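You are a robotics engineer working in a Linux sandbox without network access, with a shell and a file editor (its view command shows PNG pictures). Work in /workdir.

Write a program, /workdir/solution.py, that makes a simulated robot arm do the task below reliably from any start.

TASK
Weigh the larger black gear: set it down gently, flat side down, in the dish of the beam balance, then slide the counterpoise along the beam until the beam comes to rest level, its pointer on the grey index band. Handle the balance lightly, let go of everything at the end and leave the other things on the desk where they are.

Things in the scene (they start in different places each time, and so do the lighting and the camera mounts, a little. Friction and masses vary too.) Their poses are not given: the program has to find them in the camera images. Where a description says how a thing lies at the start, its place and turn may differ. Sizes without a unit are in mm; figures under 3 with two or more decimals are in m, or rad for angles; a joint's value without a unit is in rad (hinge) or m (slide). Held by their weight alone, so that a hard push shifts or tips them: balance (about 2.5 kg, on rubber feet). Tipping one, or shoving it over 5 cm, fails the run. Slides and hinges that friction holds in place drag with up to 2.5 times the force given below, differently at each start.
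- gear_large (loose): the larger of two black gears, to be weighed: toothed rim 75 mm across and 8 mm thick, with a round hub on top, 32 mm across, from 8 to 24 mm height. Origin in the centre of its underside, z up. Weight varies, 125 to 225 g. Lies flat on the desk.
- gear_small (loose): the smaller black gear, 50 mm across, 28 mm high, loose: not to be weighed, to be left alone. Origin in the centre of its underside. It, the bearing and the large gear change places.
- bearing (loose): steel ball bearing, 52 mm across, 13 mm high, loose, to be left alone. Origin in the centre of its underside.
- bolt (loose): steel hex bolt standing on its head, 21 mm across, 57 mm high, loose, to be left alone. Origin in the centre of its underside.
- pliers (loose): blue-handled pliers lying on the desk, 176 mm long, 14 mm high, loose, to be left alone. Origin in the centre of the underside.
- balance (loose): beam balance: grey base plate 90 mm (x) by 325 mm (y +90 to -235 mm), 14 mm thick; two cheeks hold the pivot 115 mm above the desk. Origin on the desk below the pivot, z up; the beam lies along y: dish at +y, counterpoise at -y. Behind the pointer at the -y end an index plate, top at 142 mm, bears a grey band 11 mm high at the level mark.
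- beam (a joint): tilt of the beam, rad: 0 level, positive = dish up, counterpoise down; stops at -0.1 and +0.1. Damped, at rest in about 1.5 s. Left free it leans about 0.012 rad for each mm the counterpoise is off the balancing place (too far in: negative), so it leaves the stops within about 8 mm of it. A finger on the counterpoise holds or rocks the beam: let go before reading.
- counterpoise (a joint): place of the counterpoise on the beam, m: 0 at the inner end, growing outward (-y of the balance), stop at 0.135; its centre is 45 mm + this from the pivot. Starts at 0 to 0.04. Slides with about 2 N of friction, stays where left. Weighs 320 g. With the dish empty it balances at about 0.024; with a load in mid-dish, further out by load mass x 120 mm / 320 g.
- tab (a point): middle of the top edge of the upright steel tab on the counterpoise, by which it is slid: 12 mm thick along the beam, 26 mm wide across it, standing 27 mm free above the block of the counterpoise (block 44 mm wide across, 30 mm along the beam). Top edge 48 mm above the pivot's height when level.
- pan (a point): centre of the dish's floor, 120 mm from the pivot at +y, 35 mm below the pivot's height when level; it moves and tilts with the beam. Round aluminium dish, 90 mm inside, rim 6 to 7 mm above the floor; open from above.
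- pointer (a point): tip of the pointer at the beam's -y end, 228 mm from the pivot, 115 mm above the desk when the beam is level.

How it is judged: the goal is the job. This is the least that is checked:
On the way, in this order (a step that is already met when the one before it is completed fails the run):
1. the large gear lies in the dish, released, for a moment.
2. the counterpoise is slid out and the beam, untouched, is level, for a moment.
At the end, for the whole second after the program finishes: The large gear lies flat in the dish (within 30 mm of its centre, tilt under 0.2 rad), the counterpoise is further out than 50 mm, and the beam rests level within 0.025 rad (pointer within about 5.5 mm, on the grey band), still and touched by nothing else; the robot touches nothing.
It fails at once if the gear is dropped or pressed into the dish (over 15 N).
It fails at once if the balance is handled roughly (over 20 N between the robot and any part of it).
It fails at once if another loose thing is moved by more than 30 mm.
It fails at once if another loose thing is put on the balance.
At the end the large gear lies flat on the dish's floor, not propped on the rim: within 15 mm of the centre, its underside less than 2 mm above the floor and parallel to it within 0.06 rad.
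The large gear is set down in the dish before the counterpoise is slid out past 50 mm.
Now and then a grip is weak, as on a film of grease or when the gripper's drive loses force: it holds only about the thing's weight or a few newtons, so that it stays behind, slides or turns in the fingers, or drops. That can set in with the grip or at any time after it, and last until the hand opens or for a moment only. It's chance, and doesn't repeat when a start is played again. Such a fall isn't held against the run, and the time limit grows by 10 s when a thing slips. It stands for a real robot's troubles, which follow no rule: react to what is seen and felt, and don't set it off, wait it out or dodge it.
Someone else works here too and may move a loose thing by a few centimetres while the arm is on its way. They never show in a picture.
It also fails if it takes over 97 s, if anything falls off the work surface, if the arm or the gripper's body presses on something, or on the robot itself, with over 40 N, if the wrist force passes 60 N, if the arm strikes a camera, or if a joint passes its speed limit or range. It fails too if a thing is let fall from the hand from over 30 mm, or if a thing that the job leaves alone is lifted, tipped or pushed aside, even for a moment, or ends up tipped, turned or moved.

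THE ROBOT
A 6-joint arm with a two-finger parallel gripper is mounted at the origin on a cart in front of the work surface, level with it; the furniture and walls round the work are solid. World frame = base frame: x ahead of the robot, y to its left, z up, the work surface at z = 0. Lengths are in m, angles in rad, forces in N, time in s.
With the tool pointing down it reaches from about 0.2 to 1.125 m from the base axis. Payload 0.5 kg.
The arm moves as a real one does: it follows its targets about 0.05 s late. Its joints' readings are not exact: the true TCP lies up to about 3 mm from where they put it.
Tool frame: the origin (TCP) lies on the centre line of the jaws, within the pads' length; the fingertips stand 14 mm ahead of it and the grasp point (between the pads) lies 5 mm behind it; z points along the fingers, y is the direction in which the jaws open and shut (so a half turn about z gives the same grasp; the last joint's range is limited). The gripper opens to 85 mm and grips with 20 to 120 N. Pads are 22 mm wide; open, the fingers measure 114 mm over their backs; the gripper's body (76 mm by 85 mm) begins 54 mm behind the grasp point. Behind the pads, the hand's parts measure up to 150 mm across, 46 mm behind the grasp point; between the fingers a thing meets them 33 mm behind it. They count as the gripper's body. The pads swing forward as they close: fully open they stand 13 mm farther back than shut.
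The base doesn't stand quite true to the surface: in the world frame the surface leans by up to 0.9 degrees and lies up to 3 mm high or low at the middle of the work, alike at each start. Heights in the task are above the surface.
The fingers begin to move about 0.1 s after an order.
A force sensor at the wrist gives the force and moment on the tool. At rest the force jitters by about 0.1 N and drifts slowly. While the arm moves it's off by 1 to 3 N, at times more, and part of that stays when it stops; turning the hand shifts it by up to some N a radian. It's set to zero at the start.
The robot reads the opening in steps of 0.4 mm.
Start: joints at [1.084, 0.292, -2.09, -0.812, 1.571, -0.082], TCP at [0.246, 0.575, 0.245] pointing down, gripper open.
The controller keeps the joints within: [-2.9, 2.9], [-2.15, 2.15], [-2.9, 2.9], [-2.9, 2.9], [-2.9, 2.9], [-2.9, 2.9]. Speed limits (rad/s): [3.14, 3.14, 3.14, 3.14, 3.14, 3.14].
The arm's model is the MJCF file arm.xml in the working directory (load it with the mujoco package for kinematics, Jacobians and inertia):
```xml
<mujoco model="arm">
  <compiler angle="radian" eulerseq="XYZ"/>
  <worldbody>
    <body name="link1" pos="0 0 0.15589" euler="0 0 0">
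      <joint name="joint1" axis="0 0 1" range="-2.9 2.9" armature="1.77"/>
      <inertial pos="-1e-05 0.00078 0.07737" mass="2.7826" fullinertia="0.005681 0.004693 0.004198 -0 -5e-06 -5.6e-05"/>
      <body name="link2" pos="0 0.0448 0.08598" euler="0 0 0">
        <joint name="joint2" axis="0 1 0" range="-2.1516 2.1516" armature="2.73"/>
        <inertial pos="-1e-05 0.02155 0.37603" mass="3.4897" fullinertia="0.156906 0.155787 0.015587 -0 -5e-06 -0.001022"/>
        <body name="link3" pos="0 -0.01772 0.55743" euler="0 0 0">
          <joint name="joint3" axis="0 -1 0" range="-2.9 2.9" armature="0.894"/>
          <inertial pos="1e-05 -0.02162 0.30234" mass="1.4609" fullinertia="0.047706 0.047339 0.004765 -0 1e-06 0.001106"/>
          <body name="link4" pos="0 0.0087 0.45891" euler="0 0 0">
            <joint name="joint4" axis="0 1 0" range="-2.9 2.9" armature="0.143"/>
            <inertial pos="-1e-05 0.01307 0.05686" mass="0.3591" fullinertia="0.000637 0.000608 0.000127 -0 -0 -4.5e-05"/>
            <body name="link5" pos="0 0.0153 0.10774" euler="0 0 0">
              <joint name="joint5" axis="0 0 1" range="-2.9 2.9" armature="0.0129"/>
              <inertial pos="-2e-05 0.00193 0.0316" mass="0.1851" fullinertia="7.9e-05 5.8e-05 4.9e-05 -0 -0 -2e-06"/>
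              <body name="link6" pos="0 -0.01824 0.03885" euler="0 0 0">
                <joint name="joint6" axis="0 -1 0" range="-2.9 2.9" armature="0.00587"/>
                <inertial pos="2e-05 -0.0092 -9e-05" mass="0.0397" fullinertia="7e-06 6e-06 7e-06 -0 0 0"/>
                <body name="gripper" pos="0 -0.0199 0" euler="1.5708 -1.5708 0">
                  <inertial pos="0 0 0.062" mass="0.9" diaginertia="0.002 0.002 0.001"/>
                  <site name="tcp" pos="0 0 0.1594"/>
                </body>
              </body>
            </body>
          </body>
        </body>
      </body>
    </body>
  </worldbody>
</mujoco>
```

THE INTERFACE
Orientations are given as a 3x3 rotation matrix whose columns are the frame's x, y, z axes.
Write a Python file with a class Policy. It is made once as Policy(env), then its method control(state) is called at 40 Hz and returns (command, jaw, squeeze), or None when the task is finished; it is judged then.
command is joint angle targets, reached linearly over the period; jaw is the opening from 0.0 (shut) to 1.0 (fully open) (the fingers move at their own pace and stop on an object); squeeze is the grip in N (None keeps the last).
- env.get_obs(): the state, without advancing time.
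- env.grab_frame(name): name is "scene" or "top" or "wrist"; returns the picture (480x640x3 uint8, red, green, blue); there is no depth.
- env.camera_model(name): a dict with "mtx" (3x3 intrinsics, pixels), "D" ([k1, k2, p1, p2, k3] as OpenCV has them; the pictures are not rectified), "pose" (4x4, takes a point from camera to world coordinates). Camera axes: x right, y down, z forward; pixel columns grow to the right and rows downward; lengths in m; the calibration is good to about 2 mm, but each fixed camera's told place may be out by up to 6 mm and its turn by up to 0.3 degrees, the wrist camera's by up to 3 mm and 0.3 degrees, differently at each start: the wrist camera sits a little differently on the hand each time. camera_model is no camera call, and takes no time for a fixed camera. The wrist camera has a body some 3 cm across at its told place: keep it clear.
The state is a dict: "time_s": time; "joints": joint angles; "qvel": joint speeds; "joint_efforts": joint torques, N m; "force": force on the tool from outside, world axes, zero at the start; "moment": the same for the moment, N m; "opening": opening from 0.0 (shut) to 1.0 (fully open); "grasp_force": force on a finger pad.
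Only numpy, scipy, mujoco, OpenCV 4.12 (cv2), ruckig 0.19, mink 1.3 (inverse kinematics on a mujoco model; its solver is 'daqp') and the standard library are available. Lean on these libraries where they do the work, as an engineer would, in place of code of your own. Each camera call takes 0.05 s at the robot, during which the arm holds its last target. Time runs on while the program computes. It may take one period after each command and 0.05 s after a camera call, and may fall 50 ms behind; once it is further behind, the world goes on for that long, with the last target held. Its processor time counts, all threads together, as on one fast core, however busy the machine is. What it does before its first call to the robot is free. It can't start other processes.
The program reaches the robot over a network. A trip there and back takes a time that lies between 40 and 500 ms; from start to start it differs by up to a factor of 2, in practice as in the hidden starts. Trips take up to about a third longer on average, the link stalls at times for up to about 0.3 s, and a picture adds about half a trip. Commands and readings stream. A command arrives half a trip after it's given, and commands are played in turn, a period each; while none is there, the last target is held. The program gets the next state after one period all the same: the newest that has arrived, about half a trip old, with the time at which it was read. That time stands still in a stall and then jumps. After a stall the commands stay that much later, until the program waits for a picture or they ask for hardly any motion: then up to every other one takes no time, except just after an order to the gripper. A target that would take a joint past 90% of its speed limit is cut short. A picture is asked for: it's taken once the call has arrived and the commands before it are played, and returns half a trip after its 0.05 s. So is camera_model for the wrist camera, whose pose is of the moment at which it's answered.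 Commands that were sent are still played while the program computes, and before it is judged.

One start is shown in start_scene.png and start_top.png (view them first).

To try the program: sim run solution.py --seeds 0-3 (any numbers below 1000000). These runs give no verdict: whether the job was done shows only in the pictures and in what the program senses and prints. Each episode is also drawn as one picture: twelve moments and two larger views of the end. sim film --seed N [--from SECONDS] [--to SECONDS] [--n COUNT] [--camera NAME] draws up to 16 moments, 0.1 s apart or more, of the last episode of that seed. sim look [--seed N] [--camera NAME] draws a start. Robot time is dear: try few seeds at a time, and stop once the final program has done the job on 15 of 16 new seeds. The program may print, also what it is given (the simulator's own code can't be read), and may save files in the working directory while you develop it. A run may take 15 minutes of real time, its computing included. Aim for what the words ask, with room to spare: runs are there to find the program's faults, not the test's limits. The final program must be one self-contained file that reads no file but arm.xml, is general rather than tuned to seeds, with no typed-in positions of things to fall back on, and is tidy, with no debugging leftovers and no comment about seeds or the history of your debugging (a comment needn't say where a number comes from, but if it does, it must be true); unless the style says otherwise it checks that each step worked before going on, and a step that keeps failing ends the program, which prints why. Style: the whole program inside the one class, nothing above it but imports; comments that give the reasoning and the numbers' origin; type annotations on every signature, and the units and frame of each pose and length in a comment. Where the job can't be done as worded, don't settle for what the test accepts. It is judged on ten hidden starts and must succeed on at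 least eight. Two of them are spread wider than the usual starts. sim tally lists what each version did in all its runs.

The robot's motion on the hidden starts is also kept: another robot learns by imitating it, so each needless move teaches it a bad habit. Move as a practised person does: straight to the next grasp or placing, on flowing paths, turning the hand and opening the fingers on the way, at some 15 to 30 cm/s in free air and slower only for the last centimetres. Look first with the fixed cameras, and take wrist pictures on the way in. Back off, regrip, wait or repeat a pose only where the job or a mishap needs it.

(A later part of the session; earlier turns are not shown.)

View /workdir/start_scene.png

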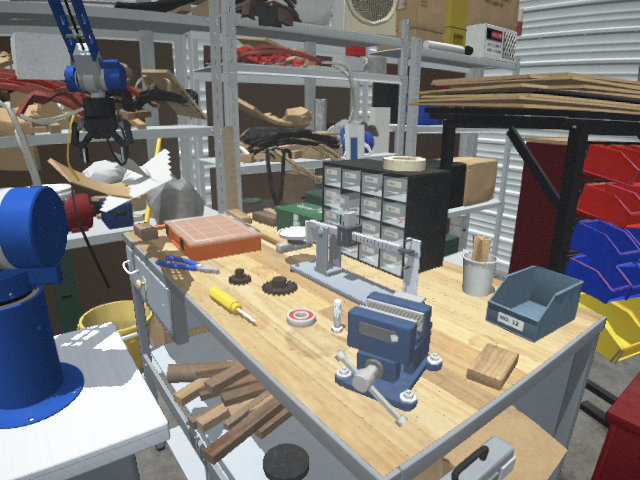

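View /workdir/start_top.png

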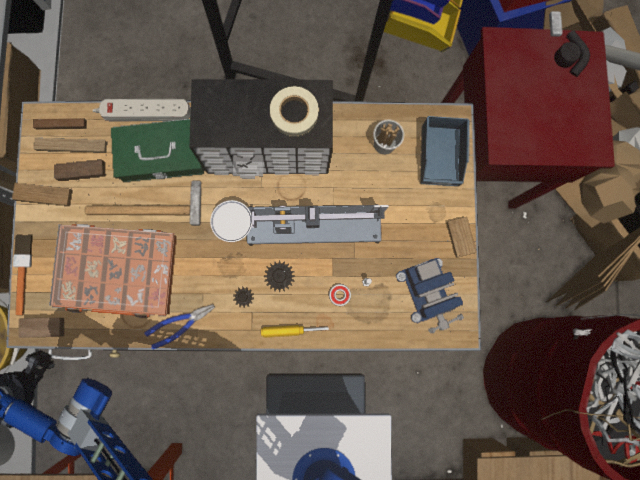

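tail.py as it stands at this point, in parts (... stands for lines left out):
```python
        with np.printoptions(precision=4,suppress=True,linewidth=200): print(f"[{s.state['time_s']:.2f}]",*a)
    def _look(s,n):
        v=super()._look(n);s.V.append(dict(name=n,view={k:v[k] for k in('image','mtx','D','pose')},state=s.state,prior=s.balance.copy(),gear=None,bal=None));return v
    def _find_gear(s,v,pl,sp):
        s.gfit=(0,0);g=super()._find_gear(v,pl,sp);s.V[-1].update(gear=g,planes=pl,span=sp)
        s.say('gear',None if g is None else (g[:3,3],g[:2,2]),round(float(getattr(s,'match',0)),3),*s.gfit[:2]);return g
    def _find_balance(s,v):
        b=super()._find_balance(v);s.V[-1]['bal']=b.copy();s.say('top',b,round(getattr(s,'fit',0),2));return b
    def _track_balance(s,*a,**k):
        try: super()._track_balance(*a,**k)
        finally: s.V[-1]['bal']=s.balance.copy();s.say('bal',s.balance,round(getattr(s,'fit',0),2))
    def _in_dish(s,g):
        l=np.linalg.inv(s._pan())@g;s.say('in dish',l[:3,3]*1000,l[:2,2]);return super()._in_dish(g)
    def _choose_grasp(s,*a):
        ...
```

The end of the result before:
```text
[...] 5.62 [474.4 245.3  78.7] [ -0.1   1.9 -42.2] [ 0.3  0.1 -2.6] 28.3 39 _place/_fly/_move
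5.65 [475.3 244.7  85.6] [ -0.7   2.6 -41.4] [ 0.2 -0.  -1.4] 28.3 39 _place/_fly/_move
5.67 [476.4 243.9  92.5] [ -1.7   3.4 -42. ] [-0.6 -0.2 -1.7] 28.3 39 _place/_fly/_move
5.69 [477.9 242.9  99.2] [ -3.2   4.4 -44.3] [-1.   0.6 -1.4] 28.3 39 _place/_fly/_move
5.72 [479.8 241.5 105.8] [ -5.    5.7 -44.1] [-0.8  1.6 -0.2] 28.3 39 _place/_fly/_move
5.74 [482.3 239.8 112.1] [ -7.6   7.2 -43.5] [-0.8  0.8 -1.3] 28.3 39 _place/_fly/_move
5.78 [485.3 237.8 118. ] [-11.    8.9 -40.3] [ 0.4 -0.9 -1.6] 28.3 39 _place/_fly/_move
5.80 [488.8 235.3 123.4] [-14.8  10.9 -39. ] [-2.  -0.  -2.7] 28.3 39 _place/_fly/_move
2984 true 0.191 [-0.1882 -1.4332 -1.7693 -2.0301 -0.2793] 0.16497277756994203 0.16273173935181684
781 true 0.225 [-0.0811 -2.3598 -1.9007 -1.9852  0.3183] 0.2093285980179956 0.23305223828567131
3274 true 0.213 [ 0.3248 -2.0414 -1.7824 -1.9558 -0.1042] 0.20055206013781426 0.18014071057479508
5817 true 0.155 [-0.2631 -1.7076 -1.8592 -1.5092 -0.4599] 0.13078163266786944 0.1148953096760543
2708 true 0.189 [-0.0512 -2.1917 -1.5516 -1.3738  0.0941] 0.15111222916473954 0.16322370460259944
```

```bash
cd /workdir; cat > cal.py <<'E'
from show import *
import glob
views=[]
for f in sorted(glob.glob('d/r*.pkl')):
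    r=pickle.load(open(f,'rb'));last=None
    for k,v in enumerate(r['V']):
        if v['name']!='wrist' or v['bal'] is None: continue
        if k+1<len(r['V']) and k>3 and abs(r['V'][k+1]['bal'][7]-v['bal'][7])<.002: continue
        b=v['bal'].copy();known=None
        if k==3 or b[6]<-.1025: known=-.1
        if k==2 and b[7]>.035: known=.1
        if k==2 and b[7]<.012: known=-.1
        if known: b[6]=known
        P._prepare(v['view']);views.append(dict(v=v,b=b,known=known,k=k,f=f))
p,l=pickle.load(open('d/views.pkl','rb'))
for i in [2,3,4,5,7,8,9,10,11,12,13]:
    vw={**p[i][1],'image':p[i][0]};P._prepare(vw);views.append(dict(v=dict(view=vw,state=p[i][2],gear=None),b=np.array([.611,.0737,-.002,-.017,.0085,-.2975,-.1,.005]),known=-.1,k=i,f='p'))
# shape parameters: list of (box, entries, signs)
par=[(0,[5],[1]),(1,[1],[-1]),(1,[2],[1]),(1,[3,4],[-1,1]),(1,[6],[1]),(3,[1],[1]),(3,[2],[1]),(3,[3],[1]),(3,[4],[1]),(4,[1,2],[-1,1]),(4,[5],[1]),(4,[6],[1]),(5,[1,2],[-1,1]),(5,[5],[1]),(5,[6],[1]),(6,[1],[1]),(6,[2],[1]),(6,[5],[1]),(6,[6],[1]),(6,[3],[1]),(7,[1,2],[-1,1]),(7,[3],[1]),(7,[4],[1]),(7,[5],[1]),(7,[6],[1]),(8,[5],[1]),(8,[1,2],[-1,1]),(8,[3,4],[-1,1]),(9,[1,2],[-1,1]),(9,[3,4],[-1,1]),'r','h']
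B0=[list(b) for b in P.BOXES]
def shape(x):
    B=[list(b) for b in B0]
    for q,d in zip(par[:-2],x):
        for e,s in zip(q[1],q[2]): B[q[0]][e]+=s*d
    B[2][1:]=[-B[1][2],-B[1][1],*B[1][3:]]
    P.BOXES=B;P.RIM_RADIUS=.0486+x[-2]/1000;P.RIM_HEIGHT=-.0283+x[-1]/1000;P._build_scene();return P.edges[1].copy()
x=np.zeros(len(par));got={}
orig=P._robust_step
def spy(sl,mi,w,*a): got.update(sl=sl,mi=mi,w=w);return orig(sl,mi,w,*a)
P._robust_step=spy
for reach in (5,4,3,3,2,2):
    D=[]
    e0=shape(x)
    for e in np.eye(len(x)):
        for s in (1e-3,-1e-3):
            e1=shape(x+s*e)
            if len(e1)==len(e0): D.append((e1-e0)/s);break
        else: D.append(0*e0)
    D=np.array(D);shape(x);H=np.eye(len(x))/1.**2;g=-x/1.**2
    for w in views:
        v=w['v'];P.state=v['state'];P._arrange(P._tcp(),v['gear'])
        sp=np.array([.004,.004,.004,.005,.005,.015,1e-5 if w['known'] else .05,.004])
        w['b'],w['fit']=P._refine(v['view'],w['b'],sp,(reach,reach));b=w['b']
        bo,pt,di=P._outline(v['view'],b);P._refine(v['view'],b,sp,(reach,))
        px,al=P._edge_pixels(v['view'],b,bo,pt,di);nm=al[:,::-1]*[1,-1]/np.linalg.norm(al,axis=1,keepdims=True)
        ix=[np.argmin(np.linalg.norm(e0-q,axis=1)+(P.edges[0]!=bb)+(abs(P.edges[2]@dd)<.9)) for q,bb,dd in zip(pt,bo,di)]
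        S=np.stack([((P._project(v['view'],P._world(b,bo,pt+d[ix]*.01))-px)*nm).sum(1)/.01 for d in D],1)
        W=got['w']/(1+(got['mi']/(.3*reach))**2);J=got['sl']
        A=np.linalg.inv(J.T@(J*W[:,None])+np.diag(sp**-2));C=S.T@(J*W[:,None])
        H+=S.T@(S*W[:,None])-C@A@C.T;g+=S.T@(W*got['mi'])-C@A@(J.T@(W*got['mi']))
    x=x+np.linalg.solve(H,g);print(np.mean([w['fit'] for w in views]))
shape(x)
for b in P.BOXES: print(b[0],np.round(b[1:],1))
print(P.RIM_RADIUS,P.RIM_HEIGHT)
for w in views:
    v=w['v'];P.state=v['state'];P._arrange(P._tcp(),v['gear'])
    b,f=P._refine(v['view'],w['b'],np.array([.004,.004,.004,.008,.008,.015,.05,.004]),(4,3,2));print(w['f'],w['k'],w['known'],b,round(f,2),'was',v['bal'][6].round(4) if 'bal' in v else '')
E
OMP_NUM_THREADS=1 python3 cal.py
```

```text
0.7794433310627937
0.8421076517552137
0.8478806018829346
0.8471941947937012
0.8468717392534018
0.8452439121901989
balance [ -45.   45. -235.   90.    4.   14.]
balance [-22.7 -15.4 -17.9  17.9  14.  125.7]
balance [ 15.4  22.7 -17.9  17.9  14.  125.7]
balance [  15.5   21.5 -235.7 -203.9   14.   142. ]
beam [  -5.7    5.7 -204.    66.    -7.2    8.7]
beam [  -5.8    5.8 -217.  -204.    -2.     3.2]
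beam [  -6.8   13.7 -229.2 -217.    -2.     2.1]
beam [-15.1  15.1  63.   69.  -42.9   9. ]
poise [-21.6  21.6 -14.9  14.9 -20.9  21. ]
poise [-12.9  12.9  -5.9   5.9  21.   48. ]
0.04857369555814222 -0.028256809751207448
d/r2708.pkl 2 0.1 [ 0.5984  0.02   -0.0031 -0.0227  0.0036  0.0887  0.0994  0.0373] 0.89 was 0.096
d/r2708.pkl 3 -0.1 [ 0.5988  0.0197 -0.0037 -0.0231  0.0031  0.0882 -0.0989  0.0381] 0.9 was -0.0976
d/r2708.pkl 5 -0.1 [ 0.5977  0.0214 -0.0056 -0.0178  0.0087  0.089  -0.1019  0.0763] 0.9 was -0.1048
d/r2708.pkl 7 None [ 0.5976  0.0214 -0.0059 -0.0176  0.0096  0.0893 -0.0876  0.088 ] 0.9 was -0.0923
d/r2708.pkl 11 None [ 0.5976  0.0214 -0.0058 -0.018   0.0092  0.0897  0.0848  0.1022] 0.89 was 0.0863
d/r2708.pkl 13 None [ 0.5976  0.0214 -0.006  -0.0179  0.01    0.0894 -0.0056  0.0945] 0.89 was -0.0102
d/r2984.pkl 2 -0.1 [ 0.6117  0.0748  0.0005 -0.0198  0.0065 -0.2965 -0.1046  0.0045] 0.84 was -0.107
d/r2984.pkl 3 -0.1 [ 0.6115  0.0732 -0.0012 -0.0236  0.0077 -0.2976 -0.0989  0.0053] 0.81 was -0.0977
d/r2984.pkl 5 None [ 0.6114  0.0743 -0.0032 -0.0169  0.011  -0.2967 -0.0913  0.0881] 0.85 was -0.0934
d/r2984.pkl 8 None [ 0.6118  0.0741 -0.0033 -0.0175  0.0115 -0.297   0.0102  0.097 ] 0.86 was 0.0071
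d/r3274.pkl 2 None [ 0.6268  0.0349 -0.002  -0.0183  0.0094 -0.0013 -0.0547  0.0196] 0.83 was -0.054
d/r3274.pkl 3 -0.1 [ 0.6269  0.0339 -0.0019 -0.0203  0.0089 -0.0029 -0.0968  0.0206] 0.84 was -0.0956
d/r3274.pkl 5 -0.1 [ 0.6277  0.0352 -0.0033 -0.0152  0.0132 -0.0028 -0.1005  0.0904] 0.88 was -0.1034
d/r3274.pkl 8 None [ 0.6277  0.0353 -0.0033 -0.0151  0.0136 -0.0026 -0.0098  0.1036] 0.89 was -0.0117
d/r5817.pkl 2 0.1 [ 0.6097  0.0705  0.0003 -0.0227  0.004   0.257   0.0978  0.0382] 0.83 was 0.0939
d/r5817.pkl 3 -0.1 [ 0.6104  0.0703 -0.0002 -0.0251  0.002   0.2563 -0.0986  0.0392] 0.79 was -0.0987
d/r5817.pkl 5 None [ 0.6092  0.0721 -0.0028 -0.0192  0.0099  0.2581 -0.0776  0.0759] 0.84 was -0.0801
d/r5817.pkl 8 None [ 0.6092  0.0722 -0.0028 -0.0192  0.01    0.2583  0.0029  0.0824] 0.87 was -0.0011
d/r781.pkl 2 None [ 0.6089  0.1146 -0.0005 -0.0202  0.0036 -0.0364 -0.0749  0.0197] 0.89 was -0.0798
d/r781.pkl 3 -0.1 [ 0.6086  0.1135 -0.002  -0.0218  0.0046 -0.0368 -0.1002  0.0199] 0.83 was -0.098
d/r781.pkl 6 None [ 0.6075  0.1147 -0.0044 -0.0162  0.0109 -0.0351 -0.01    0.1062] 0.82 was -0.0004
p 2 -0.1 [ 0.6118  0.0735 -0.0002 -0.0224  0.0079 -0.2976 -0.0993  0.0055] 0.85 was 
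p 3 -0.1 [ 0.6113  0.0738 -0.     -0.0218  0.0071 -0.2981 -0.1009  0.005 ] 0.83 was 
p 4 -0.1 [ 0.6109  0.0732 -0.0018 -0.0235  0.0113 -0.2983 -0.097   0.0051] 0.85 was 
p 5 -0.1 [ 0.6112  0.0739 -0.0034 -0.0198  0.0111 -0.2982 -0.1009  0.0048] 0.83 was 
p 7 -0.1 [ 0.6106  0.0741 -0.0049 -0.0168  0.0184 -0.3018 -0.0983  0.0047] 0.87 was 
p 8 -0.1 [ 0.6109  0.0733 -0.0012 -0.0199  0.0113 -0.3035 -0.0986  0.005 ] 0.87 was 
p 9 -0.1 [ 0.6095  0.0735 -0.0002 -0.022   0.009  -0.3057 -0.0996  0.0053] 0.81 was 
p 10 -0.1 [ 0.6116  0.072  -0.0014 -0.0121  0.0069 -0.295  -0.0983  0.005 ] 0.84 was 
p 11 -0.1 [ 0.6103  0.0725 -0.0038 -0.0183  0.0069 -0.2947 -0.0988  0.0056] 0.62 was 
p 12 -0.1 [ 0.6098  0.0732 -0.0056 -0.0135  0.0059 -0.2967 -0.0877  0.005 ] 0.83 was 
p 13 -0.1 [ 0.609   0.0758 -0.0028 -0.012  -0.002  -0.2955 -0.0969  0.0052] 0.85 was
```

```bash
cd /workdir; python3 - <<'E'
from ed import Ed
with Ed() as e:
    e.span('        ("balance", -45, 45',"    )\n    BEVEL",'''        ("balance", -45, 45, -235, 90, 4, 14),  # base plate, on its feet
        ("balance", -22.7, -15.4, -18, 18, 14, 125.7),  # cheeks
        ("balance", 15.4, 22.7, -18, 18, 14, 125.7),
        ("balance", 15.5, 21.5, -235.7, -204, 14, 142),  # index plate
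        ("beam", -5.7, 5.7, -204, 66, -7.2, 8.7),  # bar
        ("beam", -5.8, 5.8, -217, -204, -2, 3.2),  # pointer
        ("beam", -6.8, 13.7, -229, -217, -2, 2.1),
        ("beam", -15, 15, 63, 69, -43, 9),  # the dish's hanger
        ("poise", -21.7, 21.7, -15, 15, -21, 21),  # block
        ("poise", -13, 13, -6, 6, 21, 48),  # tab
''')
E
python3 -c "
from show import *
r=load(781);ims=[]
for k in (4,5,6):
    v=r['V'][k];P.state=v['state'];P.balance=r['V'][4]['prior'].copy()
    P._track_balance(v['view'],None);print(r['V'][4]['prior'],P.balance,P.fit)
    if k>4:
      if k==6: P.balance=v['bal']
      ims.append(draw(P,v['view'],P.balance,None,3)[500:1300,250:1200])
sheet(ims)
"
```

View /workdir/m.png

```text
[ 0.6088  0.1133 -0.0023 -0.0221  0.0056 -0.0352 -0.098   0.105 ] [ 0.6077  0.1148 -0.0042 -0.0182  0.01   -0.036   0.0068  0.1065] 0.8069069981575012
[ 0.6088  0.1133 -0.0023 -0.0221  0.0056 -0.0352 -0.098   0.105 ] [ 0.6077  0.1148 -0.0043 -0.0182  0.0102 -0.0362 -0.0094  0.1064] 0.8107828497886658
[ 0.6088  0.1133 -0.0023 -0.0221  0.0056 -0.0352 -0.098   0.105 ] [ 0.6076  0.1148 -0.0046 -0.0181  0.0107 -0.0362 -0.0108  0.1064] 0.8108569383621216
```

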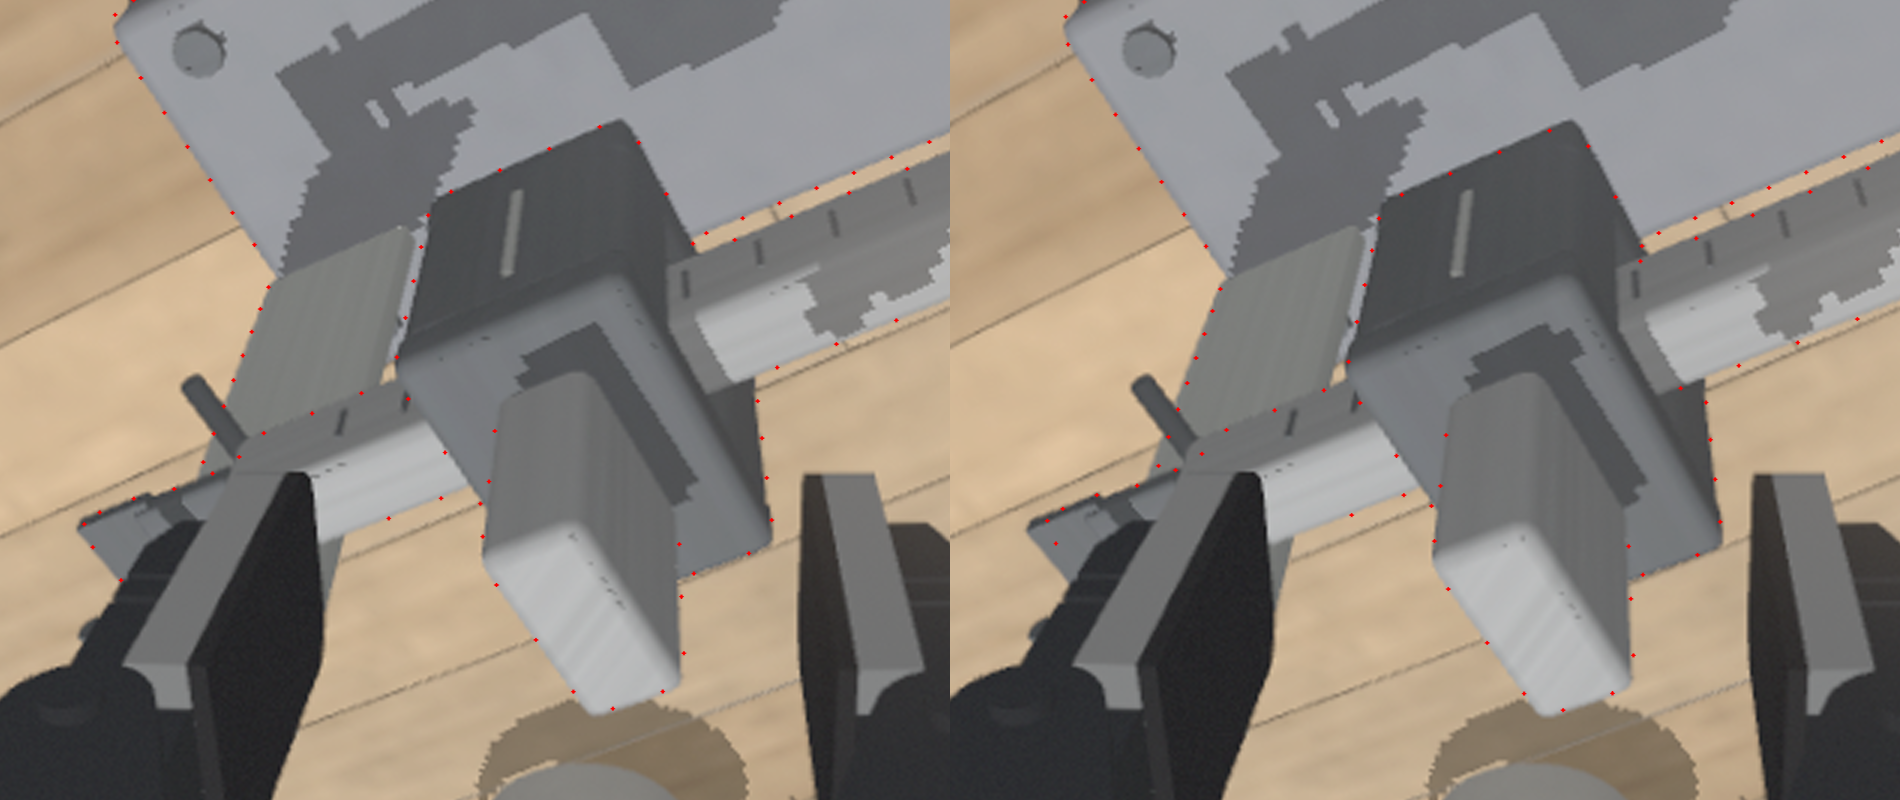

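```bash
cd /workdir; python3 - <<'E'
from ed import Ed
with Ed() as e:
    e.rep("    SQUEEZE = 40.0\n","    SQUEEZE = 25.0  # ample for 2 N; the pads swing forward as they squeeze, so more would press the gear down\n")
    e.rep("        self.shifted = False\n","")
    e.span("        for _ in range(5):\n            gear = yield from self._pick","    def _push(",'''        for _ in range(6):
            if not self._in_dish(gear):
                gear = yield from self._pick(gear)
                if not (yield from self._place(gear)):
                    gear = yield from self._recover()
                    continue
            gear = yield from self._check_dish()
            if self._in_dish(gear):
                yield from self._level_beam()
                return
        raise RuntimeError("the gear would not stay in the hand or lie flat in the dish")

    def _pick(self, gear: np.ndarray) -> Steps:
        """Closes the jaws on the hub; returns the gear's pose as last seen."""
        for _ in range(4):
            yield from self._fly(self._raised(self._choose_grasp(gear), 0.06))
            seen = self._find_gear(self._look("wrist"), [gear], 0.1)
            if seen is None:
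                gear = yield from self._recover()
                continue
            moved, gear = np.linalg.norm(seen[:2, 3] - gear[:2, 3]), seen
            if moved > 0.06:  # too far to put right on the way down
                continue
            grasp = self._choose_grasp(gear, self.pose[3])
            room = self._room(grasp)
            if room < -0.004:  # the hand's model is about that much too large
                raise RuntimeError("the gear lies too far under the balance for the hand to reach it")
            path = [self._raised(grasp, 0.06 if moved > 0.015 else 0.04), self._raised(grasp, 0.025), grasp]
            speed, finish = (0.16, 0.045) if room > 0.005 else (0.03, 0.015)
            if (yield from self._move(path, speed, (0.012, finish), limit=7.0)):
                self.opening = 0.0
                yield from self._wait(0.9, lambda: self.state["grasp_force"] > 0.6 * self.SQUEEZE)
                if not self._dropped():
                    return gear
                yield from self._let_go()
            print("The jaws missed the hub; looking again.")
            yield from self._move([self._raised(self.pose, 0.06)])
        raise RuntimeError("the gear could not be grasped")

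    def _place(self, gear: np.ndarray) -> Steps:
        """Carries the gear to the dish and lets it go there; returns False if it was lost on the way."""
        in_hand = np.linalg.inv(self._tcp()) @ gear  # gear to tool frame
        grasped = len(self.heaves)
        for attempt in range(3):
            # From here the camera sees the dish past the gear. Like the way down, the place keeps to
            # the robot's side, since furniture may stand right behind the dish.
            over = self._pose_in_dish()
            over[:3] = self._at("beam", [-0.02, 0.13, 0.038], self.balance)
            if not (yield from self._fly(over, in_hand)):
                return False
            view = self._look("wrist")
            if self._dropped():
                return False
            # A weak grip lets the gear sink, or turn about the jaw axis at the pads, 7 mm past the TCP.
            turns = [self._frame([0, 0, 0.007], [0, a, 0]) @ self._frame([0, 0, -0.007]) for a in np.arange(-3, 4) * 0.14]
            held = self._find_gear(view, [self._tcp() @ turn @ in_hand for turn in turns], 0.012)
            if held is not None:
                in_hand = np.linalg.inv(self._tcp()) @ held
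            expected = self.balance[:2]
            self._track_balance(view, self._tcp() @ in_hand, doubt=0.018)
            if np.linalg.norm(self.balance[:2] - expected) > 0.03 and attempt == 0:
                continue  # moved too far to put right on the way down
            if (yield from self._set_down(in_hand, 0.001 + 0.002 * attempt)):
                self.carry = slice(grasped, len(self.heaves))
                yield from self._let_go()
                return True
            if self._dropped():
                return False
            print("The gear met something above the dish's floor; looking again.")
        raise RuntimeError("the gear cannot be brought down into the dish")

    def _set_down(self, in_hand: np.ndarray, near: float) -> Steps:
        """Lowers the gear, near to the robot's side of the middle; returns whether it got to the floor.

        Gear and dish were seen in one picture, so the camera's own error cancels. The gear pushes the
        dish down to its stop, so the hand is tipped to suit that and follows the dish's swing.
        """
        down, floor = self._pose_in_dish(in_hand), self._pan()[:3, :3]
        rise = 0.12 * (self.balance[self.TILT] + self.STOP)  # of the dish above its stop
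        offsets = ((-0.012, 0.004 + 0.2 * rise, 0.024 + rise), (-near, 0.001 + 0.2 * rise, 0.016 + rise),
                   (-near, 0.1 * rise, 0.008 + rise / 2), (-near, 0, 0.004), (-near, 0, -0.005))  # in the dish's frame
        *path, below = (down + np.r_[floor @ offset, 0, 0, 0, 0] for offset in offsets)
        # At 5 mm/s the force builds to only some 5 N by the time the news of the touch has acted.
        if (yield from self._move(path, 0.12, (0.006, 0.02), end=0.005, limit=4.5, until=self._dropped)):
            yield from self._move([below], 0.005, limit=2.2, until=self._dropped)
        return not self._dropped() and self.pose[2] - down[2] < 0.005

    def _check_dish(self) -> Steps:
        """Heads for the tab, stopping where both it and the dish show; returns the gear's pose."""
        midway = self._pose_at_tab(0.0, -self.STOP)
        midway[:3] = self._at("balance", [0, 0.02, 0.205], self.balance)
        midway[3] = self._heading(midway[:3])
        rise = max(0.19 - self.pose[2], 0.0)
        yield from self._move([self._raised(self.pose, rise / 2), self._raised(self.pose, rise), midway])
        yield from self._wait(0.1)
        view = self._look("wrist")
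        self.balance[self.TILT] = -self.STOP
        self._track_balance(view, self._pan(), doubt=0.006)
        gear = self._find_gear(view, [self._pan()], 0.04)
        return (yield from self._recover()) if gear is None else gear

    def _recover(self) -> Steps:
        """Finds the gear again after a mishap, looking from ever higher up; returns its pose."""
        print("The gear is not where it should be; looking for it.")
        self.opening = self.OPENING
        for name, height in (("wrist", max(0.075, self.pose[2] + 0.02)), ("wrist", 0.22), ("top", 0.22), ("wrist", 0.32)):
            if height > self.pose[2]:
                yield from self._move([self._raised(self.pose, height - self.pose[2])])
                yield from self._wait(0.5)  # for the gear to come to rest
            view = self._look(name)
            planes = [self._frame(np.r_[self.pose[:2], self.balance[2] + z]) for z in (0, 0.014)]  # desk, base plate
            gear = self._match_teeth(view, planes + [self._pan()], 0.3)
            if gear is not None and name == "wrist":  # it may have come to lie on the edge of something
                tips = np.arange(-3, 4) * 0.14
                gear = self._find_gear(view, [gear @ self._frame([0, 0, 0], [a, b, 0]) for a in tips for b in tips], 0.009)
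            if gear is not None:
                return gear
        raise RuntimeError("the gear is nowhere to be seen")

    def _level_beam(self) -> Steps:
        """Slides the counterpoise until the free beam rests level."""
        goal = 0.024 + self._guess_mass() * 0.12 / 0.32
        low, high = 0.055, 0.135  # the balancing place lies between these
        error = 0.0  # how much further out the camera finds the counterpoise than the pad put it
        astride = False
        for _ in range(10):
            if not astride:
                rest = self._rest_pose(error)
                astride = yield from self._move([self._raised(rest, 0.035), self._raised(rest, 0.02), rest], 0.2, (0.01, 0.06), limit=6.0)
            if astride:
                pushed_to = yield from self._push(goal, error)
                tilt = yield from self._read_beam()
                error = float(np.clip(self.balance[self.SLIDE] - pushed_to, -0.006, 0.006))
            if not astride or abs(tilt) < self.LEVEL:
                # From above the tab the fingers hide nothing and can touch nothing: the last word.
                astride = False
                yield from self._move([self._raised(self.pose, 0.04)], 0.15)
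                yield from self._wait(0.1)
                self._track_balance(self._look("wrist"), None)
                tilt = self.balance[self.TILT]
                if abs(tilt) < self.LEVEL + 0.005:
                    print(f"The beam rests level ({tilt:+.3f} rad), the counterpoise at {self.balance[self.SLIDE] * 1000:.1f} mm.")
                    return
            place = self.balance[self.SLIDE]
            if abs(tilt) < self.STOP - 0.005:
                goal = place - tilt / self.TILT_PER_SLIDE
            elif tilt < 0:  # on a stop it is at least 8 mm off, and seldom more than 16
                low = max(low, place)
                goal = max(min(place + 0.012, (low + high) / 2), goal)
            else:
                high = min(high, place)
                goal = min(max(place - 0.012, (low + high) / 2), goal)
        raise RuntimeError("the beam would not come level")

    def _guess_mass(self) -> float:
        """The gear's mass in kg, good to some 20 g, from the wrist force with and just without it."""
        if self.carry is None:
            return 0.175  # the middle of its range
        free = self.heaves[self.carry.start - 50:self.carry.start - 5] + self.heaves[self.carry.stop + 12:]
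        # Late in the carry the dish bears part of the weight if the counterpoise holds it up.
        borne = 0.5 * max(self.balance[self.SLIDE] - 0.016, 0.0) * 0.32 / 0.12
        return float(np.clip((np.median(free) - np.median(self.heaves[self.carry])) / 9.81 + borne, 0.14, 0.21))

''')
    e.rep("        self.mass = 0.175  # kg, the gear's as far as known: at first the middle of its range\n","        self.carry: slice | None = None  # those of them taken with the gear in hand\n")
    e.rep("self.heaves = []  # upward","self.heaves: list[float] = []  # upward")
    e.rep("self._wait(0.9)\n        last","self._wait(1.1)\n        last")
    e.rep("    def _dropped(",'''    def _let_go(self) -> Steps:
        self.opening = self.OPENING
        yield from self._wait(0.8, lambda: self.state["opening"] * self.FULL_OPENING > self.OPENING - 0.006)

    def _dropped(''')
    e.rep("np.hypot(*local[:2, 3]) < 0.0085 and abs(local[2, 3]) < 0.006","np.hypot(*local[:2, 3]) < 0.01 and abs(local[2, 3]) < 0.006 and np.hypot(*local[:2, 2]) < 0.05")
    e.rep("would be off centre, high and tipped","would be off centre and tipped by 0.08 rad")
    e.rep("            room = min(self._clearance(self._raised(pose, z)) for z in (0, 0.03, 0.06))\n","")
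    e.rep("max(0.018 - room, 0)","max(0.018 - self._room(pose), 0)")
    e.rep("    def _gap(",'''    def _room(self, grasp: np.ndarray) -> float:
        """Least clearance from the balance on the way down to a grasp."""
        return min(self._clearance(self._raised(grasp, height)) for height in (0, 0.03, 0.06))

    def _gap(''')
    e.span("        things &= points[..., 0] >","        masks =",'''        # So is the floor, outside the hull of the largest stretch of wood.
        contours, _ = cv2.findContours((warmth > 0.2).astype(np.uint8), cv2.RETR_EXTERNAL, cv2.CHAIN_APPROX_SIMPLE)
        things &= cv2.fillConvexPoly(np.zeros(things.shape, np.uint8), cv2.convexHull(max(contours, key=len)), 1) > 0
''')
    e.span("    def _find_gear(","        step = 0.0015",'''    def _find_gear(self, view: dict, planes: Sequence[np.ndarray], span: float) -> np.ndarray | None:
        """Pose of the large gear in a wrist picture, if it lies on one of these frames within span of the origin."""
        gear = self._match_teeth(view, planes, span)
        return None if gear is None else self._fit_teeth(view, gear)

    @staticmethod
    def _shade(view: dict) -> np.ndarray:
        """A picture that is dark for black things only: shaded wood is still brown."""
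        red, _, blue = cv2.split(view["image"].astype(np.float32))
        return red + np.abs(red - blue)

    def _match_teeth(self, view: dict, planes: Sequence[np.ndarray], span: float) -> np.ndarray | None:
        """Rough pose of the gear: nothing else has 20 black teeth at that radius, and half of them suffice."""
        shade = self._shade(view)
''')
    e.span("        if gear is None or np.linalg.norm(view","        angles =",'''        return gear

    def _fit_teeth(self, view: dict, gear: np.ndarray) -> np.ndarray | None:
        """Fits position and tilt to the tips of the teeth; their spread in the picture gives the height."""
        shade = self._shade(view)
''')
    e.rep('''gear = self._find_gear(top, [self._frame''','''gear = self._match_teeth(top, [self._frame''')
    e.rep("[0, 0, self.TIP_LOW], [0, 0, self.TIP_HIGH]","0.0, [0, 0, 0.008]")
    e.rep("outward @ eye > 0.0375","outward @ eye > self.TIP_RADIUS")
    e.rep("    TIP_RADIUS, TIP_LOW, TIP_HIGH = 0.0375, 0.0, 0.008\n\n","")
    e.rep("    TEETH = 20  # counted in wrist pictures\n","    TEETH = 20  # counted in wrist pictures\n    TIP_RADIUS = 0.0375  # of the gear's teeth\n")
    e.s=e.s.replace("TIP_RADIUS","GEAR_RADIUS")
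    e.span("    def _track_balance","    @staticmethod\n    def _prepare",'''    def _track_balance(self, view: dict, gear: np.ndarray | None, doubt: float = 0.0) -> None:
        """Updates the balance, whose place is known to within doubt, from a wrist picture."""
        self._prepare(view)
        self._arrange(self._tcp(), gear)
        spread = np.array([0.004, 0.004, 0.004, 0.008, 0.008, 0.015, 0.05, 0.004])
        best, found = 0.55, None  # the share of outline that fits is about 0.85 when all is right
        for half in (doubt, 0.054):  # a poor fit may mean that somebody has moved the balance
            guess = self.balance
            if half > 0.02:
                guess = self._search(view, guess, {0: (half, 0.003), 1: (half, 0.003), 5: (0.18, 0.045)}, 4.0)
            if half > 0:
                near = min(half, 0.018)
                guess = self._search(view, guess, {0: (near, 0.003), 1: (near, 0.003), 2: (0.006, 0.003)}, 3.0)
            guess = self._search(view, guess, {self.TILT: (0.21, 0.007), self.SLIDE: (0.012, 0.0015)}, 2.0)
            # Shadows can hold a fit a little off, so a reading of the tilt starts from either side too.
            for nudge in (0.0,) if doubt else (0.0, -0.015, 0.015):
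                balance, fit = self._refine(view, guess + nudge * np.eye(8)[self.TILT], spread, (9, 6, 4, 3, 2))
                if fit > best:
                    best, found = fit, balance
            self.fit = best
            if best > 0.68:
                break
        if found is None:
            raise RuntimeError("the wrist camera cannot make out the balance")
        self.balance = found

''')
s=open('tail.py').read()
s=s.replace("    def _in_dish(s,g):","    def _guess_mass(s):\n        m=super()._guess_mass();s.say('mass',m,24+375*m);return m\n    def _in_dish(s,g):")
open('tail.py','w').write(s)
E
python3 -c "
from show import *
ims=[]
for n in (781,5817,2708,2984):
    r=load(n);v=r['V'][0];P.balance=v['bal'];o,s,l=P._map_clutter(v['view'],v['gear']);ims+=[cv2.resize(np.clip(np.hstack([x[::-1,::-1] for x in l])*4000,0,255).astype('u1'),None,fx=2,fy=2)]
sheet(ims)"; sh go.sh 5-8
```

View /workdir/m.png

```text
seed 5: ran (26.54 s, 1.09 s of it while the program computed)
  peaks (forces smoothed over 0.04 s; joint_speed as a share of its limit): {'wrist_N': 5.02, 'joint_speed': 0.36}
  printed:
    [0.17] top [ 0.6344  0.021  -0.0005 -0.0002  0.0006  0.1141 -0.1018  0.0101] 0.8
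    [0.17] in dish [-103.1342   43.3727  -63.6998] [-0.0006 -0.1   ]
    [0.17] grasp [ 0.5145  0.161   0.0135 -2.5715 -0.      0.      0.22  ] turn -1 room 0.029
    [3.94] gear (array([ 0.5099,  0.1583, -0.0044]), array([0.0252, 0.0266])) 0.358 [ 0.0019  0.0008 -0.0044 -0.0266  0.0252] 19
    [3.94] grasp [ 0.5102  0.1587  0.0091 -2.5715 -0.0266  0.0252  0.22  ] turn -1 room 0.03
    [6.72] gear (array([0.5989, 0.1523, 0.126 ]), array([-0.0078,  0.0869])) 0.223 [0.001  0.0009 0.0002 0.0105 0.0034] 9
    [6.72] bal [ 0.631   0.0168 -0.0036 -0.0158  0.0074  0.1081 -0.1004  0.0101] 0.85
    [10.45] bal [ 0.6317  0.0179 -0.0037 -0.0194  0.0081  0.1096 -0.0982  0.0112] 0.87
    [10.45] gear (array([0.6199, 0.1328, 0.0647]), array([0.0041, 0.127 ])) 0.291 [-0.0009  0.0001  0.0021 -0.0077  0.0079] 19
    [10.45] in dish [ 0.1135 -1.9382  2.1416] [0.0079 0.0077]
    [10.45] mass 0.21 102.75
    [15.42] bal [ 0.6316  0.0199 -0.0053 -0.0166  0.0124  0.11    0.0111  0.1034] 0.87
    [15.77] bal [ 0.6316  0.0199 -0.0053 -0.0164  0.0124  0.11    0.006   0.1033] 0.87
    [16.12] bal [ 0.6316  0.0199 -0.0053 -0.0165  0.0126  0.11    0.0121  0.1033] 0.86
    [16.48] bal [ 0.6316  0.0198 -0.0053 -0.0165  0.0126  0.1101  0.0132  0.1033] 0.87
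    [19.95] bal [ 0.6316  0.0199 -0.0053 -0.016   0.0128  0.11   -0.0207  0.1004] 0.86
    [20.29] bal [ 0.6316  0.0199 -0.0053 -0.016   0.0128  0.11   -0.021   0.1004] 0.86
    [23.68] bal [ 0.6316  0.0199 -0.0053 -0.0159  0.0126  0.1101  0.0019  0.1026] 0.86
    [24.06] bal [ 0.6316  0.0199 -0.0053 -0.0159  0.0126  0.1101  0.0019  0.1026] 0.86
    [25.01] bal [ 0.6315  0.0197 -0.0051 -0.0156  0.0103  0.11    0.003   0.1026] 0.88
    The beam rests level (+0.003 rad), the counterpoise at 102.6 mm.
    [25.01] saved d/r6665.pkl
seed 6: ran (22.39 s, 0.92 s of it while the program computed)
  peaks (forces smoothed over 0.04 s; joint_speed as a share of its limit): {'wrist_N': 5.63, 'joint_speed': 0.37}
  printed:
    [0.23] top [ 0.5803  0.0565 -0.0001 -0.0005 -0.0001  0.1515 -0.1001  0.0043] 0.81
    [0.23] in dish [-114.3217   15.521   -66.8597] [ 0.     -0.1003]
    [0.23] grasp [ 0.4485  0.1625  0.0135 -2.5395 -0.      0.      0.22  ] turn -1 room 0.03
    [4.16] gear (array([ 0.4445,  0.162 , -0.0011]), array([0.0155, 0.0302])) 0.363 [ 0.001   0.     -0.0011 -0.0302  0.0155] 20
    [4.16] grasp [ 0.4447  0.1624  0.0124 -2.5385 -0.0302  0.0155  0.22  ] turn -1 room 0.03
    [7.03] gear (array([0.541 , 0.1866, 0.1268]), array([-0.057 ,  0.0291])) 0.226 [-0.0001  0.0005  0.0016 -0.0091  0.0726] 9
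    [7.03] bal [ 0.5774  0.0557  0.0014 -0.019   0.0034  0.1446 -0.1006  0.0043] 0.86
    [10.58] bal [ 0.5772  0.0552 -0.0001 -0.0226  0.0038  0.1437 -0.0977  0.0052] 0.89
    [10.58] gear (array([0.562 , 0.1706, 0.0678]), array([-0.0127,  0.1355])) 0.335 [-0.     -0.0008  0.0021 -0.0144 -0.    ] 18
    [10.58] in dish [ 0.9581 -1.2682  2.0822] [-0.      0.0144]
    [10.58] mass 0.14 76.5
    [15.44] bal [ 0.5766  0.057  -0.0017 -0.0185  0.0086  0.1437 -0.0136  0.0775] 0.9
    [15.83] bal [ 0.5766  0.057  -0.0017 -0.0184  0.0087  0.1437 -0.015   0.0775] 0.9
    [19.31] bal [ 0.5766  0.057  -0.0017 -0.0183  0.0088  0.1438 -0.0118  0.0775] 0.89
    [19.71] bal [ 0.5766  0.057  -0.0017 -0.0183  0.0087  0.1438 -0.0119  0.0775] 0.89
    [20.81] bal [ 0.5766  0.0566 -0.0019 -0.0196  0.0071  0.1433 -0.0114  0.0776] 0.87
    The beam rests level (-0.011 rad), the counterpoise at 77.6 mm.
    [20.81] saved d/r4458.pkl
seed 7: ran (31.2 s, 1.18 s of it while the program computed)
  peaks (forces smoothed over 0.04 s; joint_speed as a share of its limit): {'wrist_N': 8.88, 'joint_speed': 0.61}
  printed:
    [0.17] top [ 0.5637  0.0036  0.0001 -0.0002 -0.0004  0.1626  0.0007  0.0245] 0.85
    [0.17] in dish [ -1.7194 100.3416 -58.4773] [ 0.0003 -0.1001]
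    [0.17] grasp [ 0.528   0.2105  0.0135  1.1417 -0.      0.      0.22  ] turn -1 room 0.022
    [3.05] gear (array([ 0.5254,  0.2093, -0.0018]), array([ 0.007 , -0.0027])) 0.37 [-0.0006 -0.0007 -0.0018  0.0027  0.007 ] 20
    [3.05] grasp [0.5255 0.2093 0.0117 1.1417 0.0027 0.007  0.22  ] turn -1 room 0.02
    The gear is not where it should be; looking for it.
    [6.40] gear (array([ 0.5205,  0.1993, -0.0009]), array([-0.0193,  0.0217])) 0.365 [ 0.0001 -0.0005 -0.001  -0.0217 -0.0193] 20
    [6.40] in dish [-10.8991  90.64   -60.4013] [-0.0152 -0.0757]
    [6.40] grasp [ 0.5203  0.1996  0.0125  1.5417 -0.0217 -0.0193  0.22  ] turn -1 room 0.026
    [7.83] gear (array([ 0.5191,  0.2003, -0.002 ]), array([-0.0189,  0.0138])) 0.325 [ 0.0005 -0.0014 -0.001   0.0079  0.0004] 20
    [7.83] grasp [ 0.5188  0.2005  0.0115  1.5417 -0.0138 -0.0189  0.22  ] turn -1 room 0.026
    [12.93] gear (array([0.5215, 0.1244, 0.1428]), array([0.1631, 0.2085])) 0.139 [0.0031 0.0032 0.0003 0.2174 0.0097] 11
    [12.93] bal [ 0.5595 -0.     -0.0003 -0.0158  0.0063  0.1589  0.0033  0.0245] 0.86
    [16.53] bal [ 0.5594 -0.0008 -0.0013 -0.0179  0.0069  0.1581 -0.0995  0.025 ] 0.85
    [16.53] gear (array([0.5402, 0.1141, 0.0674]), array([-0.0026,  0.1321])) 0.336 [-0.001  -0.0003  0.0023 -0.0146  0.0086] 20
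    [16.53] in dish [-1.5478 -0.8083  2.2993] [0.0086 0.0146]
    [16.53] mass 0.14 76.5
    [21.07] bal [ 0.5585  0.0003 -0.0021 -0.0155  0.0097  0.1588  0.0492  0.0777] 0.86
    [21.42] bal [ 0.5585  0.0003 -0.0021 -0.0153  0.0096  0.1588  0.0481  0.0777] 0.86
    [24.64] bal [ 0.5585  0.0003 -0.0021 -0.0153  0.01    0.159  -0.0129  0.0724] 0.88
    [25.01] bal [ 0.5585  0.0003 -0.0021 -0.0153  0.01    0.159  -0.014   0.0724] 0.87
    [28.34] bal [ 0.5585  0.0003 -0.0021 -0.0151  0.0099  0.159   0.0076  0.0742] 0.88
    [28.69] bal [ 0.5585  0.0003 -0.0021 -0.0151  0.0099  0.159   0.0078  0.0742] 0.87
    [29.65] bal [ 0.559  -0.0001 -0.0022 -0.0173  0.0078  0.1579  0.0082  0.0745] 0.84
    The beam rests level (+0.008 rad), the counterpoise at 74.5 mm.
    [29.65] saved d/r4007.pkl
seed 8: ran (23.2 s, 0.85 s of it while the program computed)
  peaks (forces smoothed over 0.04 s; joint_speed as a share of its limit): {'wrist_N': 4.92, 'joint_speed': 0.32}; upsets: ['gear_large was moved 16 mm at 3.4 s']
  printed:
    [0.22] top [ 0.5746  0.0749 -0.0001 -0.0005  0.0013  0.1529 -0.0999  0.0054] 0.87
    [0.22] in dish [-124.8786 -179.4147  -86.6109] [-0.0013 -0.1001]
    [0.22] grasp [ 0.462  -0.0145  0.0135 -2.5388 -0.      0.      0.22  ] turn -1 room 0.03
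    [4.50] gear (array([ 0.4696, -0.0024, -0.0003]), array([0.0195, 0.0239])) 0.405 [ 0.0006  0.0006 -0.0003 -0.0239  0.0195] 19
    [4.50] grasp [ 0.4698 -0.0021  0.0132 -2.5388 -0.0239  0.0195  0.22  ] turn -1 room 0.03
    [7.88] gear (array([0.536 , 0.203 , 0.1268]), array([-0.0584,  0.0673])) 0.26 [ 0.0003 -0.0001  0.0003 -0.047   0.0702] 12
    [7.88] bal [ 0.5735  0.0734 -0.0013 -0.0154  0.0085  0.1465 -0.1024  0.0054] 0.9
    [11.93] bal [ 0.5739  0.0733 -0.0016 -0.0182  0.0076  0.1471 -0.0979  0.0063] 0.85
    [11.93] gear (array([0.5572, 0.1884, 0.0664]), array([0.0019, 0.1239])) 0.309 [ 0.0001 -0.0004  0.0017 -0.0058  0.0099] 19
    [11.93] in dish [-0.4042 -0.9351  1.7416] [0.0099 0.0058]
    [11.93] mass 0.14 76.5
    [16.74] bal [ 0.5734  0.0746 -0.0027 -0.0142  0.0116  0.1475 -0.0773  0.0788] 0.88
    [17.13] bal [ 0.5734  0.0746 -0.0027 -0.014   0.0117  0.1476 -0.0769  0.0788] 0.88
    [20.23] bal [ 0.5735  0.0746 -0.0028 -0.014   0.0118  0.1476  0.0012  0.0852] 0.91
    [20.62] bal [ 0.5735  0.0746 -0.0028 -0.014   0.0118  0.1475  0.0003  0.0852] 0.91
    [21.62] bal [ 0.5739  0.0743 -0.0028 -0.0156  0.0098  0.147   0.003   0.0853] 0.87
    The beam rests level (+0.003 rad), the counterpoise at 85.3 mm.
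    [21.62] saved d/r5446.pkl
seed 5 drawn, picture: /workdir/pics/film_15_5.png
seed 6 drawn, picture: /workdir/pics/film_15_6.png
seed 7 drawn, picture: /workdir/pics/film_15_7.png
seed 8 drawn, picture: /workdir/pics/film_15_8.png
4 run
<string>:5: RuntimeWarning: overflow encountered in multiply
```

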